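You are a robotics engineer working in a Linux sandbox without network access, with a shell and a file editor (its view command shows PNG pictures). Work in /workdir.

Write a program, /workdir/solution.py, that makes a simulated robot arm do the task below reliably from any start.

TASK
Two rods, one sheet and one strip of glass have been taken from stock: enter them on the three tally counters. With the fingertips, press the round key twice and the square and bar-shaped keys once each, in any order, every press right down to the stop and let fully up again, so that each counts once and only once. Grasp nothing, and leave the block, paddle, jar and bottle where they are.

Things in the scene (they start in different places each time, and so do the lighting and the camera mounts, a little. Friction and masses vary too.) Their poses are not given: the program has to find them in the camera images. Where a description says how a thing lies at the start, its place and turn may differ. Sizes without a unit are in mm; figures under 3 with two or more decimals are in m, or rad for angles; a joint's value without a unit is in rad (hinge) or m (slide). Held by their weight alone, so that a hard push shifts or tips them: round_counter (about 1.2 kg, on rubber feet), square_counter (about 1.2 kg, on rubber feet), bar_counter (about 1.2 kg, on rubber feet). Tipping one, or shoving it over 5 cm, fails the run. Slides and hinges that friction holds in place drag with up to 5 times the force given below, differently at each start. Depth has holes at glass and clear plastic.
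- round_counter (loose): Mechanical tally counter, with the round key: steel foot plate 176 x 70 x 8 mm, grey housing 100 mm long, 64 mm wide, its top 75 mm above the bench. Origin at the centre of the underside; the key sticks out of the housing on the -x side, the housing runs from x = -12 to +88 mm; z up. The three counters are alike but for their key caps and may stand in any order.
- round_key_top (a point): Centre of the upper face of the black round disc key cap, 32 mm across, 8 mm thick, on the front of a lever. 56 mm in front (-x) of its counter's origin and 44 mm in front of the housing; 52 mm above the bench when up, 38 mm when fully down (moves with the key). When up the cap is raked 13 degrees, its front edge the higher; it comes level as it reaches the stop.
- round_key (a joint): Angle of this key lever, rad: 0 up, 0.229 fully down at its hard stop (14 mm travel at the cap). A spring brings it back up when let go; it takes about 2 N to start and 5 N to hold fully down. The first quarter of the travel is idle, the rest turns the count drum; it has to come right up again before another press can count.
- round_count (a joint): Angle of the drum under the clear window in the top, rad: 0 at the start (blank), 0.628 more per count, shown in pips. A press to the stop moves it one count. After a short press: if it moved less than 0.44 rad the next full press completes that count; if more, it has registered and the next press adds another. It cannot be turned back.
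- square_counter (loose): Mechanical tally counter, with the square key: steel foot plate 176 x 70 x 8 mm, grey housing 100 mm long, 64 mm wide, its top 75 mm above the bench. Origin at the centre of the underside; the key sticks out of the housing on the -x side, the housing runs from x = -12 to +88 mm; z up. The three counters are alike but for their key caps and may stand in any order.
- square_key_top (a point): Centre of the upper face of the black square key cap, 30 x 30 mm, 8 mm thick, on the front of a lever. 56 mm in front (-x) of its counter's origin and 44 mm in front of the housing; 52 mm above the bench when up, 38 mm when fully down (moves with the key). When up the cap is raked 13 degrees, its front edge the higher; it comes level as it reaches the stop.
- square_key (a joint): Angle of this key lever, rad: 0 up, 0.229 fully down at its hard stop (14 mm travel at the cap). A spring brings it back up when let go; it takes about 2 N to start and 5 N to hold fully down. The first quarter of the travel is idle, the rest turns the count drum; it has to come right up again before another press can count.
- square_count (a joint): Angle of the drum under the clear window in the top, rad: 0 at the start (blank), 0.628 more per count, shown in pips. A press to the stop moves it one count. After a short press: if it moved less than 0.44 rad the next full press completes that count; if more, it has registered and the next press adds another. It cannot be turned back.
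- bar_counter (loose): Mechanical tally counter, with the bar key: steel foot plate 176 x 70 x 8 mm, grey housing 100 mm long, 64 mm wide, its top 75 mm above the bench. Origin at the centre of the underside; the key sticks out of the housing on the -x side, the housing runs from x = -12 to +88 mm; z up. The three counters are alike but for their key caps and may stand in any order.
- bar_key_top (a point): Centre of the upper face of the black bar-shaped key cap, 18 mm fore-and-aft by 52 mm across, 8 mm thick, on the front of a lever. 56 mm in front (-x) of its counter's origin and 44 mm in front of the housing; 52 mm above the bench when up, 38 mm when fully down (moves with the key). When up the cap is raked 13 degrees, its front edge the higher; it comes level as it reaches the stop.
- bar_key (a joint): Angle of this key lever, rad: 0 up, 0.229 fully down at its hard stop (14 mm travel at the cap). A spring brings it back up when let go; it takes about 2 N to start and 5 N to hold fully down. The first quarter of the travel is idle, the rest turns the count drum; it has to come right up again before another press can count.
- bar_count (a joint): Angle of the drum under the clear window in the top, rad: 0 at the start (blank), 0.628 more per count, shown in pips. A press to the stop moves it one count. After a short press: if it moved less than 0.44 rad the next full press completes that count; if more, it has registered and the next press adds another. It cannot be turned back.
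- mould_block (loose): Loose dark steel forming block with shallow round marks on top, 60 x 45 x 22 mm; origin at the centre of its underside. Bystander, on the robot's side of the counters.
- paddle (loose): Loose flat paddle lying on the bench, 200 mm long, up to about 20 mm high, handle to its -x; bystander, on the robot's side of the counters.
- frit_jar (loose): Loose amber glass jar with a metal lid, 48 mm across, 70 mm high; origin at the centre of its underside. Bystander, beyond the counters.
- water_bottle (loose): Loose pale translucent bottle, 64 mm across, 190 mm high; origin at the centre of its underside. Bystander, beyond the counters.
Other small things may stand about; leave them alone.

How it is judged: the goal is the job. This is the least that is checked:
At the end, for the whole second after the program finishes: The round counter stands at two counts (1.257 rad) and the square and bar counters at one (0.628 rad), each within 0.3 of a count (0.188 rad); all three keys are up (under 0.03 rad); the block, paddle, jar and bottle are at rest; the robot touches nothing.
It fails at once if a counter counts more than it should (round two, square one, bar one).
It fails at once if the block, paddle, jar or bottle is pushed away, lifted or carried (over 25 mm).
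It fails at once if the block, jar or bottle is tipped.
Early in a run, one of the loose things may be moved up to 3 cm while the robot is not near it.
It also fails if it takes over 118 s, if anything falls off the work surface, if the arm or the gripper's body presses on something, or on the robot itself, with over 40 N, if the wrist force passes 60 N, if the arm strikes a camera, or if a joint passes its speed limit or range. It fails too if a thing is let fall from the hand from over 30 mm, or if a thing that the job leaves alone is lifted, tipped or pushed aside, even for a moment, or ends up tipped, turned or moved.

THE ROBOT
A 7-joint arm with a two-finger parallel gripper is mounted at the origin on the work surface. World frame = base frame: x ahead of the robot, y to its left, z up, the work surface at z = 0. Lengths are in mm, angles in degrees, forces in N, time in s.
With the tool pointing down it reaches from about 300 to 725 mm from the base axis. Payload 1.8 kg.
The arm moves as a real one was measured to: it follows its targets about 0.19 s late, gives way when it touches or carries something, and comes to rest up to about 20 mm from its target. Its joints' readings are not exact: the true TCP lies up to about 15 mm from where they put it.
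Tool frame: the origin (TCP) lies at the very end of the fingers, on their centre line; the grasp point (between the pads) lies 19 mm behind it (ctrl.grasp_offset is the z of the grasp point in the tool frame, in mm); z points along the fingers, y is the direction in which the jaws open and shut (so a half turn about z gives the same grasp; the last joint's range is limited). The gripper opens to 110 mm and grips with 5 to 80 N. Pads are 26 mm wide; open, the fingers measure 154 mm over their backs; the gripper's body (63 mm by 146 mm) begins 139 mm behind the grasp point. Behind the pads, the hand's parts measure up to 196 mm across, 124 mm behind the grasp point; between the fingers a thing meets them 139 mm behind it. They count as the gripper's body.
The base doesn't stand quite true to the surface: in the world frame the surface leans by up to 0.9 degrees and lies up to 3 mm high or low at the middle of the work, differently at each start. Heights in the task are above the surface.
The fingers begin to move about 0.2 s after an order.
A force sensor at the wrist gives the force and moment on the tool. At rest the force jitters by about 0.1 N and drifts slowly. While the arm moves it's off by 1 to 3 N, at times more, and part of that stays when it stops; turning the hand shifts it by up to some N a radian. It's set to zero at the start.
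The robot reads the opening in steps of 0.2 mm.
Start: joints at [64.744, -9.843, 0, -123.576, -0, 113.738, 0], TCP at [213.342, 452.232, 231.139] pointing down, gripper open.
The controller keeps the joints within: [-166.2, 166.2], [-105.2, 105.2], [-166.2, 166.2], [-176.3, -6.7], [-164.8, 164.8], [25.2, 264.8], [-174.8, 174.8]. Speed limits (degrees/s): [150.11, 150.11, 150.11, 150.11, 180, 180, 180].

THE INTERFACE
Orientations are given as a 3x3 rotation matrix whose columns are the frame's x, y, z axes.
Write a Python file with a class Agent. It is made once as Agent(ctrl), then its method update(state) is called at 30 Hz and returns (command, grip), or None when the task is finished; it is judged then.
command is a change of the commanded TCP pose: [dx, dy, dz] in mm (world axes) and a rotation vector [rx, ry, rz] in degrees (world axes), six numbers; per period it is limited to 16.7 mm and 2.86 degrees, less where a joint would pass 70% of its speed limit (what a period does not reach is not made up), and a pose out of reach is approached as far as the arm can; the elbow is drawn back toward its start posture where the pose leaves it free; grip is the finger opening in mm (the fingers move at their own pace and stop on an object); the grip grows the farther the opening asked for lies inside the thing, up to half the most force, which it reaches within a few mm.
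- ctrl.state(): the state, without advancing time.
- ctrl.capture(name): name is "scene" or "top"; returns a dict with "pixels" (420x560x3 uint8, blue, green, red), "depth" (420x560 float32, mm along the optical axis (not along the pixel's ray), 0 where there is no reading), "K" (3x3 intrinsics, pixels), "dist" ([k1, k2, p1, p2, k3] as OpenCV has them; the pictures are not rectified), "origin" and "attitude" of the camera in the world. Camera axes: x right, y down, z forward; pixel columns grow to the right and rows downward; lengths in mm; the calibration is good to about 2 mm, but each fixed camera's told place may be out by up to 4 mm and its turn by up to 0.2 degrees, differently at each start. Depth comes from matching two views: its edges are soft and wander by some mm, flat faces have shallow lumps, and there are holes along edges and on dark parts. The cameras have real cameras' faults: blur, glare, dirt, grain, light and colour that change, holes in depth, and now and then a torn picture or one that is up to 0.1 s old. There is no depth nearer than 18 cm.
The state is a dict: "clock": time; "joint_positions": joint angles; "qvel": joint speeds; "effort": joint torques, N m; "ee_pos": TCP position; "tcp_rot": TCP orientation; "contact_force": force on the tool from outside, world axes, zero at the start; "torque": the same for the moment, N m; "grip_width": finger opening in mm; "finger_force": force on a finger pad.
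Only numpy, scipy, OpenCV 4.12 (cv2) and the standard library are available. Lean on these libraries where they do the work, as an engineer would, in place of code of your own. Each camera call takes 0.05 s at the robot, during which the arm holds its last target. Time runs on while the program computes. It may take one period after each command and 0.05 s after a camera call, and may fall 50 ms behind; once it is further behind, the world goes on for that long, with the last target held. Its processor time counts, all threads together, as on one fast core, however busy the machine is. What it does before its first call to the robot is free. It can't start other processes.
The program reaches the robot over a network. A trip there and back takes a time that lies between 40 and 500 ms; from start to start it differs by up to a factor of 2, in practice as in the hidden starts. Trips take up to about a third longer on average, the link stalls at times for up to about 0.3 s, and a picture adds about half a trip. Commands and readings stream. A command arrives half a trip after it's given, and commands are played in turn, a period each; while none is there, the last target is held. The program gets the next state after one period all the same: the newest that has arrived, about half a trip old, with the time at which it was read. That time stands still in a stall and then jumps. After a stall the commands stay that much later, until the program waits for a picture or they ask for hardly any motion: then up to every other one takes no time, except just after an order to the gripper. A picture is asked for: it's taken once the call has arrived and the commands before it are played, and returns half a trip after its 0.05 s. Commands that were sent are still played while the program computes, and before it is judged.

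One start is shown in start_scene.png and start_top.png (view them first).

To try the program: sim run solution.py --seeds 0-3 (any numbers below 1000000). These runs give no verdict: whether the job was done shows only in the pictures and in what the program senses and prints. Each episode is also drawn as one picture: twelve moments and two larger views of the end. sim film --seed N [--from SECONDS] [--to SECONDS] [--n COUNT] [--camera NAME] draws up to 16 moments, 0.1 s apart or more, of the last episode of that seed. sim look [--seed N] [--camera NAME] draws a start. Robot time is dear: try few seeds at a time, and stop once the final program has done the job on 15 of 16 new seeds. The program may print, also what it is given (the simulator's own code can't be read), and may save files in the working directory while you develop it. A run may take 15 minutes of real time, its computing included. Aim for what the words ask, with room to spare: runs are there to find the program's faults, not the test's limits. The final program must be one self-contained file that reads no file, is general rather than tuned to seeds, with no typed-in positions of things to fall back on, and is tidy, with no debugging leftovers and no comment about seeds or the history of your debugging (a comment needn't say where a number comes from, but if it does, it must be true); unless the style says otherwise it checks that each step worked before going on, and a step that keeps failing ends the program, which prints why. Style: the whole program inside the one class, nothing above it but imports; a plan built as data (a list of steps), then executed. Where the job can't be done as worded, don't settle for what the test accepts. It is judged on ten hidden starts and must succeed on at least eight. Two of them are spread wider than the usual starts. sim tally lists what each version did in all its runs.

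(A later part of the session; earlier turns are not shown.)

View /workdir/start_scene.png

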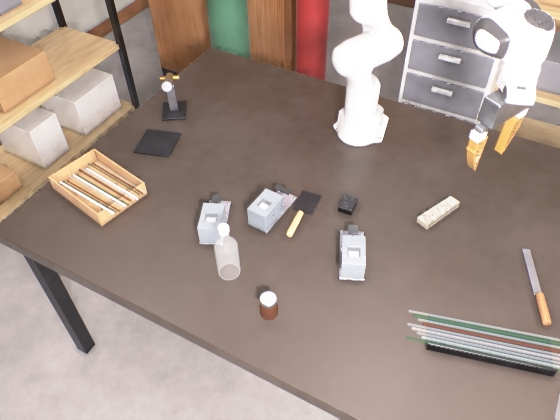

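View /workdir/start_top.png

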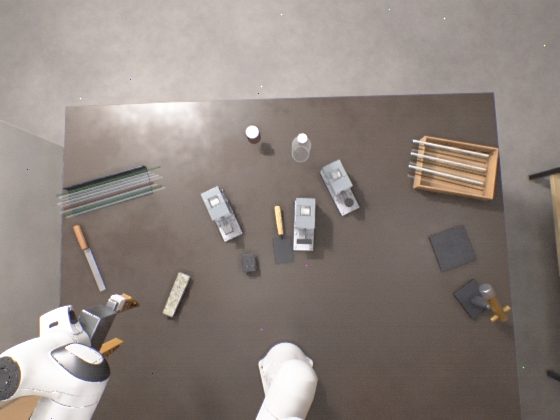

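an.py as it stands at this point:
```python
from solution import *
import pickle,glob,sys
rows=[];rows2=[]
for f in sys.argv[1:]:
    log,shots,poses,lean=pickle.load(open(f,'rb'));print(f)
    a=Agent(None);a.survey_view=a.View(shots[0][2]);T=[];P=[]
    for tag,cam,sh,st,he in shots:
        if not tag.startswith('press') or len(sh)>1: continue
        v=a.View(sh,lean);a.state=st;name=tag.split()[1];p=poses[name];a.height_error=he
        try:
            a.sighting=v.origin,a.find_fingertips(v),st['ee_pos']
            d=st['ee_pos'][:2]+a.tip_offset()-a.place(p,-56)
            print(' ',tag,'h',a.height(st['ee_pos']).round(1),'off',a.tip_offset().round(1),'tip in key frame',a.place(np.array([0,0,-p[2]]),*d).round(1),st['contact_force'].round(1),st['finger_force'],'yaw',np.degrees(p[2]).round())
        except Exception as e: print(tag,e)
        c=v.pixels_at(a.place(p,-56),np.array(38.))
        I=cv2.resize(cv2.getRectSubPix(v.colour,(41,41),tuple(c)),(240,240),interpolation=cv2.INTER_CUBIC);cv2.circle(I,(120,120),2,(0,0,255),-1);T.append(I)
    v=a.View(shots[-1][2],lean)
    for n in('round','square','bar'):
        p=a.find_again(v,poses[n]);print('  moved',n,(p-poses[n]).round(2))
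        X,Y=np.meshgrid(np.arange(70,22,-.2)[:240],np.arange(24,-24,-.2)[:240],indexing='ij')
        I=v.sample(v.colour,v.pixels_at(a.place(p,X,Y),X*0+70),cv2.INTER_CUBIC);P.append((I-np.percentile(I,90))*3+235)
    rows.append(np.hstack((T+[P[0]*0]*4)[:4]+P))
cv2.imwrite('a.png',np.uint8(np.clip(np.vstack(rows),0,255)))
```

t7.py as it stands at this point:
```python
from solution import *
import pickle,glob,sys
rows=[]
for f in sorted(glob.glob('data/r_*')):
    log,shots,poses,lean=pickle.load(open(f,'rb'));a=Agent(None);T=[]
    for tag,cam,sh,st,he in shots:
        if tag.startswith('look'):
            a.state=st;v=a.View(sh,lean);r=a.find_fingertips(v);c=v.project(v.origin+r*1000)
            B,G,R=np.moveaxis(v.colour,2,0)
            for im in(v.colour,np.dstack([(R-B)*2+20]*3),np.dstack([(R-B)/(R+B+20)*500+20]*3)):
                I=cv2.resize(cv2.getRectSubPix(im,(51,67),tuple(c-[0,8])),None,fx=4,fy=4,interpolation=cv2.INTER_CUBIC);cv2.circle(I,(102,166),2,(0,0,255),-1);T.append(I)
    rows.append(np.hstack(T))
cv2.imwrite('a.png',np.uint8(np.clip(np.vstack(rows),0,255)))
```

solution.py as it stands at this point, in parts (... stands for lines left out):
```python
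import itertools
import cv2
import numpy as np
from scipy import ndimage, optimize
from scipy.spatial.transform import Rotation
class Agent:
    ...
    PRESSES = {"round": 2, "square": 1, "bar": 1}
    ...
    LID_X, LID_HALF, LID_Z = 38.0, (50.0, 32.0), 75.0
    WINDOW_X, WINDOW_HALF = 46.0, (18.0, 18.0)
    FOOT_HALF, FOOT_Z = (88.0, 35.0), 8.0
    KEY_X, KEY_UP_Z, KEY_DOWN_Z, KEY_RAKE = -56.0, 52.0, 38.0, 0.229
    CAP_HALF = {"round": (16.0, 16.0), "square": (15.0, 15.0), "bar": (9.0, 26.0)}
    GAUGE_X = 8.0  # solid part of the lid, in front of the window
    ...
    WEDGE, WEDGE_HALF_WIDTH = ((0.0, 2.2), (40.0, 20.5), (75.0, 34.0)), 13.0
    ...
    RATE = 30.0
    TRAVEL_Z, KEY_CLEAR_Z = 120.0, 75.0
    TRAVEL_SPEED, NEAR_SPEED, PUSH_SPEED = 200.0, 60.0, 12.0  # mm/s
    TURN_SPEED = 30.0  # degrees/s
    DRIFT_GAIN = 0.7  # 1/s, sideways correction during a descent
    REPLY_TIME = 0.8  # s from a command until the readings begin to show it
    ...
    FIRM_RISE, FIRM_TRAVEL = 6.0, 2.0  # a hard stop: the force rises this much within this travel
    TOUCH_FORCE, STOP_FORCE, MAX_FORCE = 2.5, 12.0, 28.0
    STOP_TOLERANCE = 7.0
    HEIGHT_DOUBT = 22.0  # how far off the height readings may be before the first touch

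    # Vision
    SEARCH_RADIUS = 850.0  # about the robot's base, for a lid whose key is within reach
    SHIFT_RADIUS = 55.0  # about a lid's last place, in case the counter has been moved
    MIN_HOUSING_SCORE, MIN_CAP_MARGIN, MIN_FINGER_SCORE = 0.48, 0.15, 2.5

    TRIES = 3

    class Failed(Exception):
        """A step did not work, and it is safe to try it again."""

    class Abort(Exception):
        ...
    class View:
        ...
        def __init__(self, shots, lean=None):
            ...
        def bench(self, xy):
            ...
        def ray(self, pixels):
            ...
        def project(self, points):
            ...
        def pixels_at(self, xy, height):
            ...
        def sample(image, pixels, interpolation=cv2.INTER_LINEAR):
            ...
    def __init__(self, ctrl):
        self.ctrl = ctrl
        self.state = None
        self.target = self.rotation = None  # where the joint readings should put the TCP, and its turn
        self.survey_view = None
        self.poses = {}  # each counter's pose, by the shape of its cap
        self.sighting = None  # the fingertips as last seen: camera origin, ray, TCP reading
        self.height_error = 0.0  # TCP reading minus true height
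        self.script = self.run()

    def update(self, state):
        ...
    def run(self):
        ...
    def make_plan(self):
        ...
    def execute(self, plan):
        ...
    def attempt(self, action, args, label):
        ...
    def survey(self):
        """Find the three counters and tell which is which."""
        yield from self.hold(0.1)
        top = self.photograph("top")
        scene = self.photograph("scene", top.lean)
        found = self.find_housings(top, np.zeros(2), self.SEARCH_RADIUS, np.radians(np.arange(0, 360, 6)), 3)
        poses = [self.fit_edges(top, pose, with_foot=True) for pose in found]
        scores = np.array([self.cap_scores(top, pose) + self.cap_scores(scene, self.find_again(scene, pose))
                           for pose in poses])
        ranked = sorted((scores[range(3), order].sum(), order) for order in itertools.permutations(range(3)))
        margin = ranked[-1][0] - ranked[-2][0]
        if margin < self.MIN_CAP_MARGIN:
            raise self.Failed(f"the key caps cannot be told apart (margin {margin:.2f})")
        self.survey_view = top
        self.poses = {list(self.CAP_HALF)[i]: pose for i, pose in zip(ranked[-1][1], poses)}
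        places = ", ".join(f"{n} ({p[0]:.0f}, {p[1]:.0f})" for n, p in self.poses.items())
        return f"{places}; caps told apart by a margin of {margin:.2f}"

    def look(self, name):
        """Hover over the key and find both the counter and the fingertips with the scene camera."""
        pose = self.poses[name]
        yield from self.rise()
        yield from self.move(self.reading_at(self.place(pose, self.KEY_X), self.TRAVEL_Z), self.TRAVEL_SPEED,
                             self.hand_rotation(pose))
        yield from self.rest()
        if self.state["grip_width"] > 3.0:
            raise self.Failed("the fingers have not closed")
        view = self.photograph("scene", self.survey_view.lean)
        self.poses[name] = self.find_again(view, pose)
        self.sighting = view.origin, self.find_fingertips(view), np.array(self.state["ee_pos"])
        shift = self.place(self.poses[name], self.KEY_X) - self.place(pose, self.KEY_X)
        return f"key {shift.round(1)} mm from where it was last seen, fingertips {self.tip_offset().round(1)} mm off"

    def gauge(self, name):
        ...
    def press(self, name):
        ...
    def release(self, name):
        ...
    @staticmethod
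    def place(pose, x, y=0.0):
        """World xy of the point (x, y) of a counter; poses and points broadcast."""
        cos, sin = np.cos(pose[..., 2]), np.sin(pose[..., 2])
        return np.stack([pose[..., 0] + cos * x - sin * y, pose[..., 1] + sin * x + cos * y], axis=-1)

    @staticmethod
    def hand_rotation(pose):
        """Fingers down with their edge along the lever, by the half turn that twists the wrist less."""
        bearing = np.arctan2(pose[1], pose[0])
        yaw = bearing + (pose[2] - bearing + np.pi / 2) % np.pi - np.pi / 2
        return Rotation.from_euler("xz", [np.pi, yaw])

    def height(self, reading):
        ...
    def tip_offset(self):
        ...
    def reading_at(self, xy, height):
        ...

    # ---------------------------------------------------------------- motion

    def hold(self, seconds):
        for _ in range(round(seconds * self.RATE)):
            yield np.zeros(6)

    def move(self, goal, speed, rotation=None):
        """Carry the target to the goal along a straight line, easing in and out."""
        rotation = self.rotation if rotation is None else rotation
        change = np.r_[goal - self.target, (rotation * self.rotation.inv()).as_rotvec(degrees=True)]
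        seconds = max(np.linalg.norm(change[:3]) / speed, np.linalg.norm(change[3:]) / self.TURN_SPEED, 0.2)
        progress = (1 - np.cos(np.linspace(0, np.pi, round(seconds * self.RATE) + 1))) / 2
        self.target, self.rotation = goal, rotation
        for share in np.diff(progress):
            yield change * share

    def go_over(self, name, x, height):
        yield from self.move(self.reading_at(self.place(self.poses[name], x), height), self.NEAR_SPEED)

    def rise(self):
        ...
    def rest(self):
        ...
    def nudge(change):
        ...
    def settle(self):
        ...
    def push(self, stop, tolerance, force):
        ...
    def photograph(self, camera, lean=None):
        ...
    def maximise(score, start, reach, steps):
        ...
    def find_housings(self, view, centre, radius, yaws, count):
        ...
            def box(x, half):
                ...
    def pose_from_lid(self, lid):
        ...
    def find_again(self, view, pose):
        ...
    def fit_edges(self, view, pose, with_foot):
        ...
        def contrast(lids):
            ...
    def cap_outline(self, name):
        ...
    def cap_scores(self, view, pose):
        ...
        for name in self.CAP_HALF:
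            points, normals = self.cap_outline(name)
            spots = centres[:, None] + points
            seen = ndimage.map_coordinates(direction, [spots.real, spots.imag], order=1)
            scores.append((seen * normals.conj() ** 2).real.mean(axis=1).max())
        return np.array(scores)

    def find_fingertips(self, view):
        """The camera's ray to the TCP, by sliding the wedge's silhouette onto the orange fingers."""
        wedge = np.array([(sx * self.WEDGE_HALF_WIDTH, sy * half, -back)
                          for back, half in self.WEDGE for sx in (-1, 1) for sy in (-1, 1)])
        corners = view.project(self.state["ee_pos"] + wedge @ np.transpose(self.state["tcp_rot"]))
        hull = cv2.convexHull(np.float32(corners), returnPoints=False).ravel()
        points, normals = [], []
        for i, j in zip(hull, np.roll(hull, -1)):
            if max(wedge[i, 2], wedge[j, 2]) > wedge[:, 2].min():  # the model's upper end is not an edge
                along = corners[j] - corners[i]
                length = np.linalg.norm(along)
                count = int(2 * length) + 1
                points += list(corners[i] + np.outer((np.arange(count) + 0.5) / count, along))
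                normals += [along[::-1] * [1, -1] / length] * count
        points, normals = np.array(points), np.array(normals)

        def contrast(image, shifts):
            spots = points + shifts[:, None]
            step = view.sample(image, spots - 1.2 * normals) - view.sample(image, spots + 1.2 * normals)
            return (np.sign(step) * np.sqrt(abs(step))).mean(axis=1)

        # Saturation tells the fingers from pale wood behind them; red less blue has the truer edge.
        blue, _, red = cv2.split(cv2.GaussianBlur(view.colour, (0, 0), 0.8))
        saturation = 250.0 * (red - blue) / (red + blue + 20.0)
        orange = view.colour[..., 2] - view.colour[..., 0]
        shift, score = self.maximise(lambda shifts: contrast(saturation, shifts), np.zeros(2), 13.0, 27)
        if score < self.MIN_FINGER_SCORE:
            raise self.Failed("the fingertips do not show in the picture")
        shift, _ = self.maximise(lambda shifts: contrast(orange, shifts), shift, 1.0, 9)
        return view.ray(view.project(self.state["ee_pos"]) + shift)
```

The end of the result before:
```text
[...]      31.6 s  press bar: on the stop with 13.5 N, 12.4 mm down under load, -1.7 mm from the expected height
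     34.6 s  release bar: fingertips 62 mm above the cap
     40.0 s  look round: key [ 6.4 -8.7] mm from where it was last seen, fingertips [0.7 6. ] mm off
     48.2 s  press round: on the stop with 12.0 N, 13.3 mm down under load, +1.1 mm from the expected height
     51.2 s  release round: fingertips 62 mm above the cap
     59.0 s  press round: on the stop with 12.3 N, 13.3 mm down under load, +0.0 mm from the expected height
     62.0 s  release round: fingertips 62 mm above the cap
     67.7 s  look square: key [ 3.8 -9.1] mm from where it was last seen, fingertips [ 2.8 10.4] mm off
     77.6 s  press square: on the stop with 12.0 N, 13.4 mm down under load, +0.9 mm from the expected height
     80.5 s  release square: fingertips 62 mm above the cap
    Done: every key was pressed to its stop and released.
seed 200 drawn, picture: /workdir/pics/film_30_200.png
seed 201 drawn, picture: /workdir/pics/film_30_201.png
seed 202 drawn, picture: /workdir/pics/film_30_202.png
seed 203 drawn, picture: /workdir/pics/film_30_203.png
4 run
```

```bash
cd /workdir; sim run solution.py --seeds 204-207 > f2.log 2>&1; cat f2.log | grep -v release; if [ $(grep -c Done f2.log) = 4 ]; then sim run solution.py --seeds 208-211 > f3.log 2>&1; grep -v release f3.log; fi
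```

View /workdir/pics/film_30_203.png

```text
seed 204: ran (77.18 s, 1.31 s of it while the program computed)
  peaks (forces smoothed over 0.04 s; joint_speed as a share of its limit): {'wrist_N': 18.07, 'joint_speed': 0.21}
  printed:
      4.3 s  survey: bar (647, -145), round (582, 28), square (608, 239); caps told apart by a margin of 0.85
     12.2 s  look square: key [-4.4  1.2] mm from where it was last seen, fingertips [-2.3  4.4] mm off
     18.1 s  gauge square: the height reads 8.1 mm high, fingertips [-8.9  2.5] mm off
     29.4 s  press square: on the stop with 12.6 N, 13.4 mm down under load, -1.5 mm from the expected height
     37.0 s  look round: key [-3.7  1.7] mm from where it was last seen, fingertips [-8.7  4. ] mm off
     46.2 s  press round: on the stop with 12.5 N, 12.6 mm down under load, -0.8 mm from the expected height
     56.8 s  press round: on the stop with 12.6 N, 13.1 mm down under load, -0.1 mm from the expected height
     64.5 s  look bar: key [-4.9  0.5] mm from where it was last seen, fingertips [-7.4  6. ] mm off
     72.5 s  press bar: on the stop with 12.3 N, 12.4 mm down under load, +0.0 mm from the expected height
seed 205: ran (75.18 s, 1.93 s of it while the program computed)
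  peaks (forces smoothed over 0.04 s; joint_speed as a share of its limit): {'wrist_N': 19.03, 'joint_speed': 0.39}
  printed:
      4.0 s  survey: square (505, 324), bar (575, 79), round (597, -106); caps told apart by a margin of 1.05
     11.5 s  look square: key [-6.2 -4.4] mm from where it was last seen, fingertips [-8.1  1.3] mm off
     17.8 s  gauge square: the height reads 4.8 mm high, fingertips [-12.3   0.5] mm off
     28.9 s  press square: on the stop with 12.5 N, 13.1 mm down under load, -1.4 mm from the expected height
     36.6 s  look bar: key [-4.2 -5.5] mm from where it was last seen, fingertips [-11.7   4. ] mm off
     44.7 s  press bar: on the stop with 14.2 N, 12.1 mm down under load, -0.3 mm from the expected height
     52.0 s  look round: key [-5.3 -6. ] mm from where it was last seen, fingertips [-11.4   3.9] mm off
     59.9 s  press round: on the stop with 12.3 N, 12.7 mm down under load, +0.6 mm from the expected height
     70.6 s  press round: on the stop with 12.0 N, 12.8 mm down under load, +0.0 mm from the expected height
seed 206: ran (78.08 s, 1.73 s of it while the program computed)
  peaks (forces smoothed over 0.04 s; joint_speed as a share of its limit): {'wrist_N': 19.26, 'joint_speed': 0.27}
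  printed:
      4.6 s  survey: square (556, 184), bar (596, -282), round (565, 9); caps told apart by a margin of 1.02
     11.4 s  look square: key [0.5 1. ] mm from where it was last seen, fingertips [-4.   6.2] mm off
     18.0 s  gauge square: the height reads 2.3 mm high, fingertips [-5.9  5.5] mm off
     29.4 s  press square: on the stop with 13.4 N, 13.0 mm down under load, -1.7 mm from the expected height
     36.9 s  look round: key [0.9 0.5] mm from where it was last seen, fingertips [-2.5 10.4] mm off
     44.7 s  press round: on the stop with 12.6 N, 13.1 mm down under load, -0.1 mm from the expected height
     55.4 s  press round: on the stop with 12.6 N, 13.7 mm down under load, -0.0 mm from the expected height
     63.6 s  look bar: key [-2.7 -2.5] mm from where it was last seen, fingertips [ 2.  17.6] mm off
     73.3 s  press bar: on the stop with 13.3 N, 13.1 mm down under load, -0.2 mm from the expected height
seed 207: ran (76.23 s, 1.19 s of it while the program computed)
  peaks (forces smoothed over 0.04 s; joint_speed as a share of its limit): {'wrist_N': 19.6, 'joint_speed': 0.28}
  printed:
      3.7 s  survey: round (493, -273), square (565, -14), bar (488, 166); caps told apart by a margin of 0.95
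      9.9 s  look bar: key [-5.7 -3. ] mm from where it was last seen, fingertips [-10.1   4.1] mm off
     15.8 s  gauge bar: the height reads 8.1 mm high, fingertips [-18.    1.4] mm off
     26.9 s  press bar: on the stop with 14.9 N, 12.5 mm down under load, -1.8 mm from the expected height
     34.3 s  look square: key [-6. -3.] mm from where it was last seen, fingertips [-14.9   4.8] mm off
     44.9 s  press square: on the stop with 13.5 N, 13.0 mm down under load, +0.5 mm from the expected height
     52.0 s  look round: key [-8.3 -7.5] mm from where it was last seen, fingertips [-15.1   4.8] mm off
     61.2 s  press round: on the stop with 12.4 N, 13.0 mm down under load, -0.3 mm from the expected height
     71.7 s  press round: on the stop with 12.0 N, 13.0 mm down under load, +0.0 mm from the expected height
seed 204 drawn, picture: /workdir/pics/film_34_204.png
seed 205 drawn, picture: /workdir/pics/film_34_205.png
seed 206 drawn, picture: /workdir/pics/film_34_206.png
seed 207 drawn, picture: /workdir/pics/film_34_207.png
4 run
seed 208: ran (76.69 s, 1.27 s of it while the program computed)
  peaks (forces smoothed over 0.04 s; joint_speed as a share of its limit): {'wrist_N': 17.5, 'joint_speed': 0.38}
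  printed:
      3.3 s  survey: bar (508, 187), square (452, -191), round (648, -46); caps told apart by a margin of 0.60
      8.9 s  look bar: key [0.4 3.6] mm from where it was last seen, fingertips [-0.   7.3] mm off
     15.2 s  gauge bar: the height reads 6.7 mm high, fingertips [-6.2  5.4] mm off
     26.1 s  press bar: on the stop with 12.1 N, 12.4 mm down under load, -1.7 mm from the expected height
     33.0 s  look round: key [2.8 4.1] mm from where it was last seen, fingertips [-6.5  7.6] mm off
     43.8 s  press round: on the stop with 12.7 N, 12.5 mm down under load, +0.6 mm from the expected height
     56.9 s  press round: on the stop with 12.1 N, 13.4 mm down under load, -0.0 mm from the expected height
     64.4 s  look square: key [1.5 0.6] mm from where it was last seen, fingertips [-0.2 13.6] mm off
     72.2 s  press square: on the stop with 12.2 N, 13.2 mm down under load, -1.6 mm from the expected height
seed 209: ran (75.85 s, 1.29 s of it while the program computed)
  peaks (forces smoothed over 0.04 s; joint_speed as a share of its limit): {'wrist_N': 18.26, 'joint_speed': 0.32}
  printed:
      3.4 s  survey: round (584, -289), bar (532, 321), square (599, 16); caps told apart by a margin of 1.16
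      9.4 s  look bar: key [-6.5  5.5] mm from where it was last seen, fingertips [-6.2  2.8] mm off
     15.1 s  gauge bar: the height reads 8.6 mm high, fingertips [-14.1   1. ] mm off
     26.3 s  press bar: on the stop with 12.7 N, 12.2 mm down under load, -1.6 mm from the expected height
     33.8 s  look square: key [-4.3  3.7] mm from where it was last seen, fingertips [-10.2   6.3] mm off
     41.9 s  press square: on the stop with 13.9 N, 13.2 mm down under load, -1.1 mm from the expected height
     51.4 s  look round: key [-2.6  2.4] mm from where it was last seen, fingertips [-10.6   3.9] mm off
     60.7 s  press round: on the stop with 12.2 N, 12.6 mm down under load, -0.3 mm from the expected height
     71.3 s  press round: on the stop with 12.2 N, 12.7 mm down under load, -0.0 mm from the expected height
seed 210: ran (77.37 s, 1.37 s of it while the program computed)
  peaks (forces smoothed over 0.04 s; joint_speed as a share of its limit): {'wrist_N': 19.38, 'joint_speed': 0.29}
  printed:
      4.2 s  survey: bar (495, -364), square (551, 197), round (606, 33); caps told apart by a margin of 0.89
     10.8 s  look square: key [1.  8.8] mm from where it was last seen, fingertips [-2.6  5.3] mm off
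     17.0 s  gauge square: the height reads 5.0 mm high, fingertips [-6.9  3.9] mm off
     28.4 s  press square: on the stop with 14.2 N, 13.3 mm down under load, -1.6 mm from the expected height
     35.9 s  look round: key [2. 8.] mm from where it was last seen, fingertips [-3.9  8.5] mm off
     43.9 s  press round: on the stop with 13.0 N, 13.3 mm down under load, -0.5 mm from the expected height
     54.6 s  press round: on the stop with 13.0 N, 13.9 mm down under load, +0.0 mm from the expected height
     63.2 s  look bar: key [4.4 9.7] mm from where it was last seen, fingertips [ 3.5 13. ] mm off
     72.7 s  press bar: on the stop with 12.1 N, 12.2 mm down under load, -1.7 mm from the expected height
seed 211: ran (76.33 s, 1.34 s of it while the program computed)
  peaks (forces smoothed over 0.04 s; joint_speed as a share of its limit): {'wrist_N': 20.52, 'joint_speed': 0.43}
  printed:
      4.3 s  survey: bar (490, -18), square (515, -226), round (456, 235); caps told apart by a margin of 0.72
     10.3 s  look round: key [ 1.5 -2.4] mm from where it was last seen, fingertips [-5.9 -1.1] mm off
     16.8 s  gauge round: the height reads 4.4 mm high, fingertips [-10.2  -2.4] mm off
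     27.1 s  press round: on the stop with 13.6 N, 13.0 mm down under load, -1.8 mm from the expected height
     37.8 s  press round: on the stop with 13.9 N, 14.0 mm down under load, -0.0 mm from the expected height
     45.6 s  look bar: key [ 0.9 -2.9] mm from where it was last seen, fingertips [-10.7  -1.1] mm off
     54.5 s  press bar: on the stop with 12.2 N, 12.1 mm down under load, -0.0 mm from the expected height
     62.3 s  look square: key [ 2.7 -4.9] mm from where it was last seen, fingertips [-3.5  7.6] mm off
     71.7 s  press square: on the stop with 12.7 N, 13.4 mm down under load, +0.6 mm from the expected height
seed 208 drawn, picture: /workdir/pics/film_38_208.png
seed 209 drawn, picture: /workdir/pics/film_38_209.png
seed 210 drawn, picture: /workdir/pics/film_38_210.png
seed 211 drawn, picture: /workdir/pics/film_38_211.png
4 run
```

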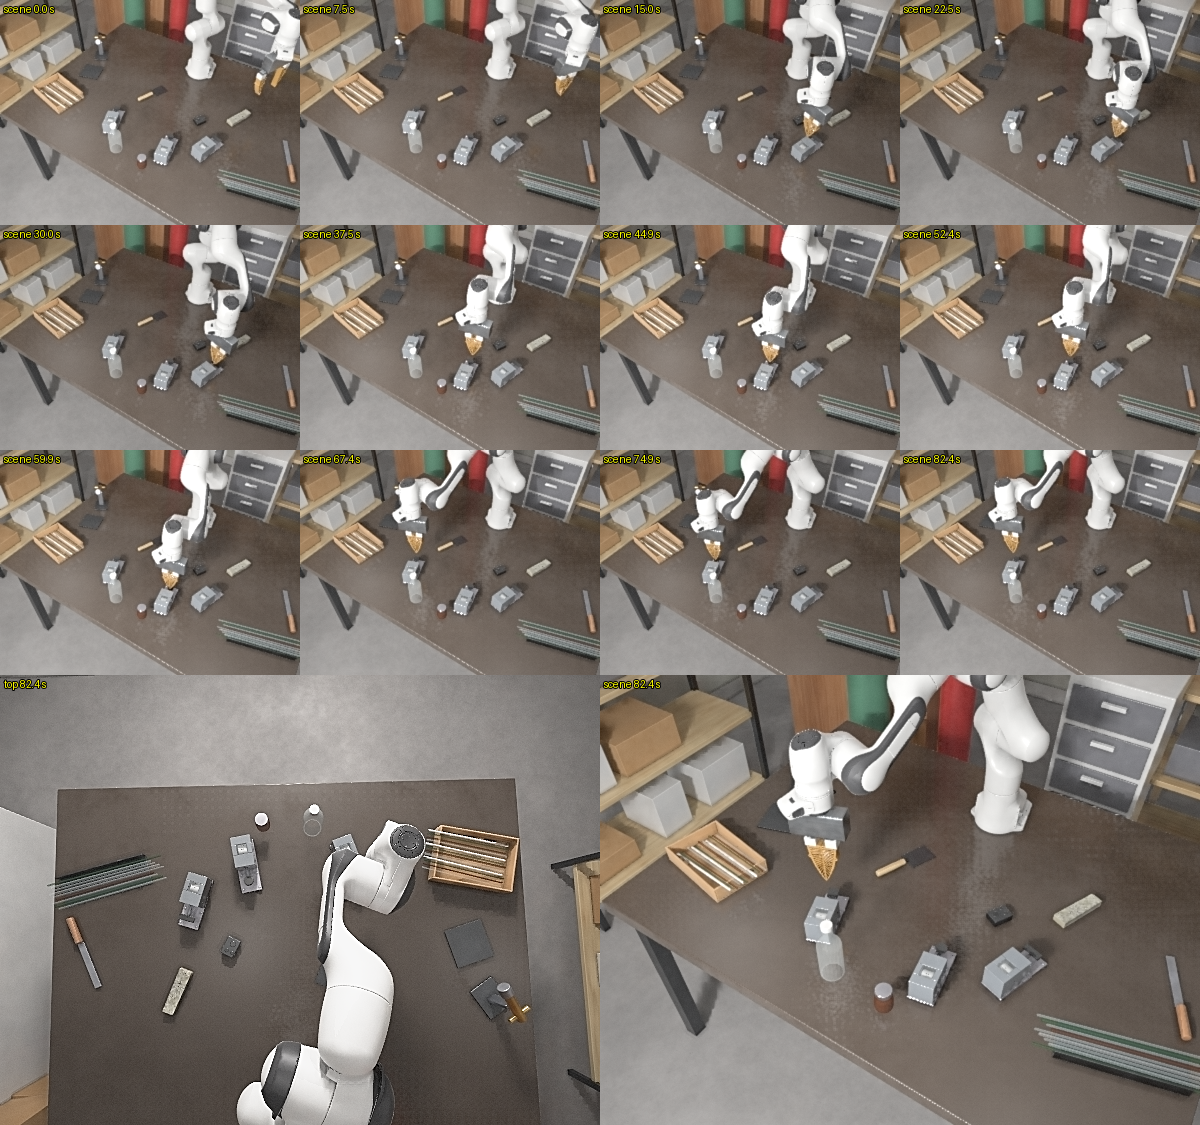

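```bash
cd /workdir; sim run solution.py --seeds 212-215 > f4.log 2>&1; grep -v release f4.log; grep -c Done f?.log; grep -c "failed\|Giving" f?.log; sim look --seed 200 --camera top; python3 -c "
import cv2,glob
print([(f,cv2.imread(f).shape) for f in glob.glob('pics/*200*')])"
```

```text
seed 212: ran (72.18 s, 1.21 s of it while the program computed)
  peaks (forces smoothed over 0.04 s; joint_speed as a share of its limit): {'wrist_N': 18.34, 'joint_speed': 0.19}
  printed:
      3.3 s  survey: bar (560, 306), square (452, -347), round (520, -62); caps told apart by a margin of 1.01
      8.8 s  look bar: key [-6.8  2.8] mm from where it was last seen, fingertips [-5.2  4.5] mm off
     14.5 s  gauge bar: the height reads 7.6 mm high, fingertips [-11.6   2.9] mm off
     25.6 s  press bar: on the stop with 12.3 N, 12.3 mm down under load, -1.7 mm from the expected height
     33.4 s  look round: key [-6.   0.8] mm from where it was last seen, fingertips [-13.3   3. ] mm off
     41.1 s  press round: on the stop with 13.2 N, 12.4 mm down under load, -0.8 mm from the expected height
     51.5 s  press round: on the stop with 13.1 N, 13.0 mm down under load, -0.0 mm from the expected height
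     58.6 s  look square: key [-6.7  0.1] mm from where it was last seen, fingertips [-8.4  6.1] mm off
     67.7 s  press square: on the stop with 12.1 N, 12.2 mm down under load, +0.0 mm from the expected height
seed 213: ran (77.12 s, 1.27 s of it while the program computed)
  peaks (forces smoothed over 0.04 s; joint_speed as a share of its limit): {'wrist_N': 17.6, 'joint_speed': 0.35}
  printed:
      3.6 s  survey: bar (528, 80), round (594, -272), square (634, 225); caps told apart by a margin of 0.91
     10.9 s  look square: key [ 7.2 -5.4] mm from where it was last seen, fingertips [1.3 5.2] mm off
     16.9 s  gauge square: the height reads 6.3 mm high, fingertips [-3.8  3.5] mm off
     28.4 s  press square: on the stop with 13.7 N, 12.9 mm down under load, -1.9 mm from the expected height
     35.7 s  look bar: key [ 5.8 -2.1] mm from where it was last seen, fingertips [-1.6  6.1] mm off
     44.6 s  press bar: on the stop with 12.0 N, 12.2 mm down under load, -0.7 mm from the expected height
     52.3 s  look round: key [ 4.4 -4. ] mm from where it was last seen, fingertips [-0.6  7.1] mm off
     61.9 s  press round: on the stop with 12.3 N, 13.0 mm down under load, +1.7 mm from the expected height
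     72.6 s  press round: on the stop with 12.3 N, 13.4 mm down under load, +0.0 mm from the expected height
seed 214: ran (73.23 s, 1.38 s of it while the program computed)
  peaks (forces smoothed over 0.04 s; joint_speed as a share of its limit): {'wrist_N': 18.95, 'joint_speed': 0.3}
  printed:
      3.4 s  survey: bar (536, 160), square (549, 38), round (477, -269); caps told apart by a margin of 0.87
      9.9 s  look bar: key [3.8 0.7] mm from where it was last seen, fingertips [0.7 4.6] mm off
     15.9 s  gauge bar: the height reads 5.9 mm high, fingertips [-4.6  2.9] mm off
     26.9 s  press bar: on the stop with 12.2 N, 14.0 mm down under load, -1.6 mm from the expected height
     33.7 s  look square: key [ 3.5 -0.4] mm from where it was last seen, fingertips [-2.5  5.6] mm off
     43.0 s  press square: on the stop with 14.0 N, 13.0 mm down under load, -0.3 mm from the expected height
     50.6 s  look round: key [6.7 0.7] mm from where it was last seen, fingertips [1.6 8.7] mm off
     58.3 s  press round: on the stop with 12.2 N, 12.9 mm down under load, -0.3 mm from the expected height
     68.7 s  press round: on the stop with 12.0 N, 13.3 mm down under load, +0.0 mm from the expected height
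seed 215: ran (76.22 s, 1.22 s of it while the program computed)
  peaks (forces smoothed over 0.04 s; joint_speed as a share of its limit): {'wrist_N': 17.92, 'joint_speed': 0.37}
  printed:
      3.5 s  survey: square (590, -303), round (599, 278), bar (518, -150); caps told apart by a margin of 1.05
     10.9 s  look round: key [3.5 6.1] mm from where it was last seen, fingertips [ 1.6 12.2] mm off
     16.8 s  gauge round: the height reads 6.5 mm high, fingertips [-4.  10.6] mm off
     28.2 s  press round: on the stop with 13.7 N, 13.2 mm down under load, -1.8 mm from the expected height
     39.0 s  press round: on the stop with 13.8 N, 13.9 mm down under load, +0.1 mm from the expected height
     46.9 s  look bar: key [5.3 7.3] mm from where it was last seen, fingertips [-19.5   0.6] mm off
     54.9 s  press bar: on the stop with 12.4 N, 12.2 mm down under load, -1.2 mm from the expected height
     62.1 s  look square: key [5.1 7.6] mm from where it was last seen, fingertips [ 4.1 19.9] mm off
     71.6 s  press square: on the stop with 12.1 N, 13.2 mm down under load, +1.1 mm from the expected height
seed 212 drawn, picture: /workdir/pics/film_42_212.png
seed 213 drawn, picture: /workdir/pics/film_42_213.png
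seed 214 drawn, picture: /workdir/pics/film_42_214.png
seed 215 drawn, picture: /workdir/pics/film_42_215.png
4 run
f1.log:4
f2.log:4
f3.log:4
f4.log:4
f1.log:0
f2.log:0
f3.log:0
f4.log:0
picture: /workdir/pics/look_1.png
[('pics/film_30_200.png', (1125, 1200, 3))]
```

```bash
cd /workdir; mv data/r_* old/; cat solution.py wrap.txt > dev.py; sim run dev.py --seeds 215 | grep "look\|press"; python3 an.py data/r_*; cp a.png b.png; python3 t7.py
```

View /workdir/a.png

View /workdir/b.png

```text
      9.1 s  look round: key [3.5 6.1] mm from where it was last seen, fingertips [ 1.8 12.4] mm off
     28.3 s  press round: on the stop with 14.1 N, 13.5 mm down under load, -1.8 mm from the expected height
     40.3 s  press round: on the stop with 14.0 N, 14.2 mm down under load, +0.0 mm from the expected height
     47.4 s  look bar: key [5.3 7.3] mm from where it was last seen, fingertips [-19.3  -0.1] mm off
     57.2 s  press bar: on the stop with 12.4 N, 12.3 mm down under load, -1.1 mm from the expected height
     63.7 s  look square: key [4.9 8.1] mm from where it was last seen, fingertips [ 4.3 20.2] mm off
     75.1 s  press square: on the stop with 12.0 N, 13.2 mm down under load, +1.1 mm from the expected height
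    Done: every key was pressed to its stop and released.
data/r_20436.pkl
  press round h 37.6 off [-3.2 11. ] tip in key frame [-3.8  0. ] [-4.8 -1.9 17.1] 8.524865944273188 yaw 26.0
  press round h 37.6 off [-3.4 10.8] tip in key frame [-2.6  0.1] [-4.5 -2.  18. ] 8.761362887235009 yaw 26.0
  press bar h 37.6 off [-6.4 12.3] tip in key frame [ 3.9 17.6] [-4.1  1.  16.1] 8.003084412202952 yaw 328.0
  press square h 37.5 off [ 2.2 19.1] tip in key frame [-2.2 -1.4] [-3.3  1.8 16.3] 7.9367702174931765 yaw 10.0
  moved round [0.   0.11 0.  ]
  moved square [ 0.15 -0.14  0.01]
  moved bar [0.05 0.12 0.  ]
```

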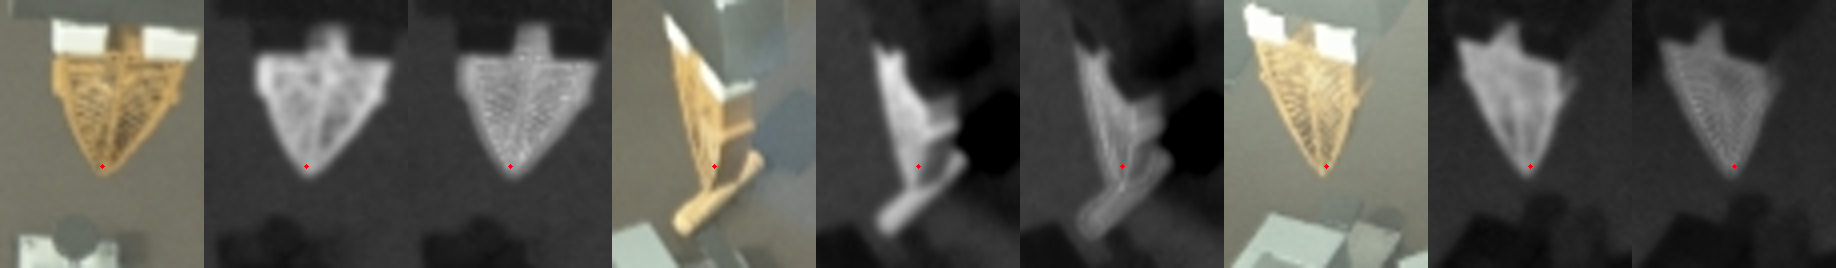

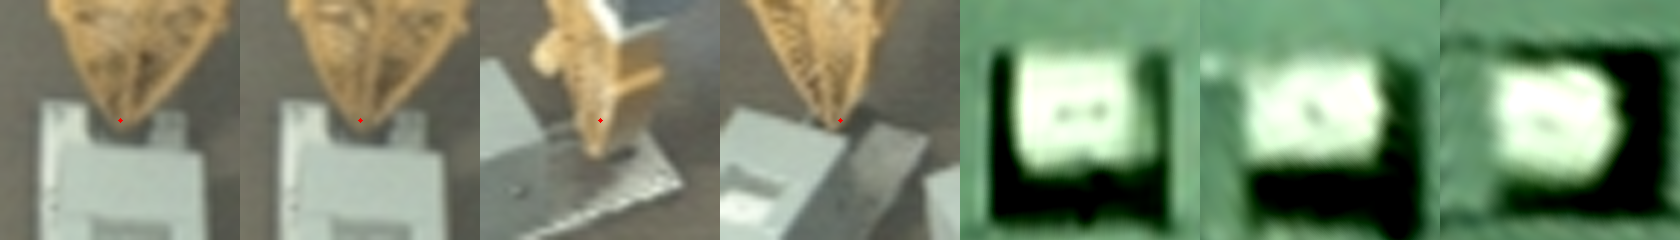

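```bash
cd /workdir; cp solution.py v1_solution.py; python3 - <<'E'
s=open('solution.py').read()
def rep(a,b):
    global s
    assert s.count(a)==1,a
    s=s.replace(a,b)
rep("self.survey_view = top","self.survey_view = scene")
rep("self.survey_view = None\n","self.survey_view = None  # from the scene camera, with the arm out of the way\n")
rep('''        """Hover over the key and find both the counter and the fingertips with the scene camera."""
        pose = self.poses[name]
        yield from self.rise()
        yield from self.move(self.reading_at(self.place(pose, self.KEY_X), self.TRAVEL_Z), self.TRAVEL_SPEED,
                             self.hand_rotation(pose))
''','''        """Hover by the key and find both the counter and the fingertips with the scene camera."""
        pose = self.poses[name]
        spot, yaw = self.sighting_pose(pose)
        yield from self.rise()
        yield from self.move(self.reading_at(spot, self.TRAVEL_Z), self.TRAVEL_SPEED, yaw)
''')
rep('''    def hand_rotation(pose):
''','''    def hand_yaw(pose):
''')
rep('"""Fingers down with their edge along the lever, by','"""The yaw that lays the fingertips\' edge along the lever, by')
rep('''        yaw = bearing + (pose[2] - bearing + np.pi / 2) % np.pi - np.pi / 2
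        return Rotation.from_euler("xz", [np.pi, yaw])
''','''        return bearing + (pose[2] - bearing + np.pi / 2) % np.pi - np.pi / 2
''')
rep('''    def move(self, goal, speed, rotation=None):
        """Carry the target to the goal along a straight line, easing in and out."""
        rotation = self.rotation if rotation is None else rotation
''','''    def move(self, goal, speed, yaw=None):
        """Carry the target to the goal along a straight line, fingers down, easing in and out."""
        rotation = self.rotation if yaw is None else Rotation.from_euler("xz", [np.pi, yaw])
''')
rep('''        yield from self.move(self.reading_at(self.place(self.poses[name], x), height), self.NEAR_SPEED)
''','''        pose = self.poses[name]
        yield from self.move(self.reading_at(self.place(pose, x), height), self.NEAR_SPEED, self.hand_yaw(pose))
''')
rep('''    MIN_HOUSING_SCORE,''','''    SIGHTING_TURN = np.radians(25.0)  # the most that the wedge's face is turned from the camera
    SIGHTING_SIDESTEPS = (0.0, 25.0, -25.0, 50.0, -50.0, 75.0, -75.0)  # across the line of sight, nearest first
    MIN_HOUSING_SCORE,''')
rep('''    def find_fingertips(self, view):
''','''    def sighting_pose(self, pose):
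        """Where by the key, and at what yaw, the fingers face the scene camera with nothing orange behind them."""
        view, key = self.survey_view, self.place(pose, self.KEY_X)
        facing = np.arctan2(*(view.origin[:2] - key)[::-1])
        spots = self.place(np.append(key, facing), 0.0, np.array(self.SIGHTING_SIDESTEPS))
        orange = cv2.blur(view.colour[..., 2] - view.colour[..., 0], (3, 3))
        clutter = cv2.GaussianBlur(np.float32(orange > np.median(orange) + 25.0), (0, 0), 9.0)
        behind = view.sample(clutter, view.pixels_at(spots, self.TRAVEL_Z + 15.0))
        yaw = np.clip(self.hand_yaw(pose), facing - self.SIGHTING_TURN, facing + self.SIGHTING_TURN)
        return spots[np.argmax(behind < behind.min() + 0.02)], yaw

    def find_fingertips(self, view):
''')
open('solution.py','w').write(s)
E
awk 'length>120' solution.py
cat > t11.py <<'E'
from solution import *
import pickle,glob
T=[]
src=[(pickle.load(open(f,'rb'))) for f in sorted(glob.glob('data/g*'))]
for f in sorted(glob.glob('data/r_*')+glob.glob('old/r_195*')):
    sh=pickle.load(open(f,'rb'))[1];src.append({'top':sh[0][2],'scene':sh[1][2]})
class C:
    def __init__(s,d): s.d={k:list(d[k]) for k in('top','scene')}
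    def capture(s,n): return s.d[n].pop()
    def state(s): return {}
for d in src[1:]:
    a=Agent(C(d));list(a.survey());v=a.survey_view;I=v.colour.copy()
    orange = cv2.blur(I[..., 2] - I[..., 0], (3, 3));I[orange>np.median(orange)+25]=(0,0,255)
    I=cv2.resize(I,None,fx=1.3,fy=1.3)
    for p in a.poses.values():
        s,y=a.sighting_pose(p)
        w=v.pixels_at(a.place(np.r_[s,y],0.,np.array([0,34,-34.])),np.array([120,195,195.]))
        cv2.polylines(I,[np.int32(w*1.3)],True,(0,255,0) if np.allclose(s,a.place(p,-56)) else (255,255,0))
    T.append(I[130:400,170:550])
cv2.imwrite('a.png',np.uint8(np.clip(np.vstack([np.hstack(T[i:i+5]) for i in range(0,20,5)]),0,255)))
E
python3 t11.py
```

View /workdir/a.png

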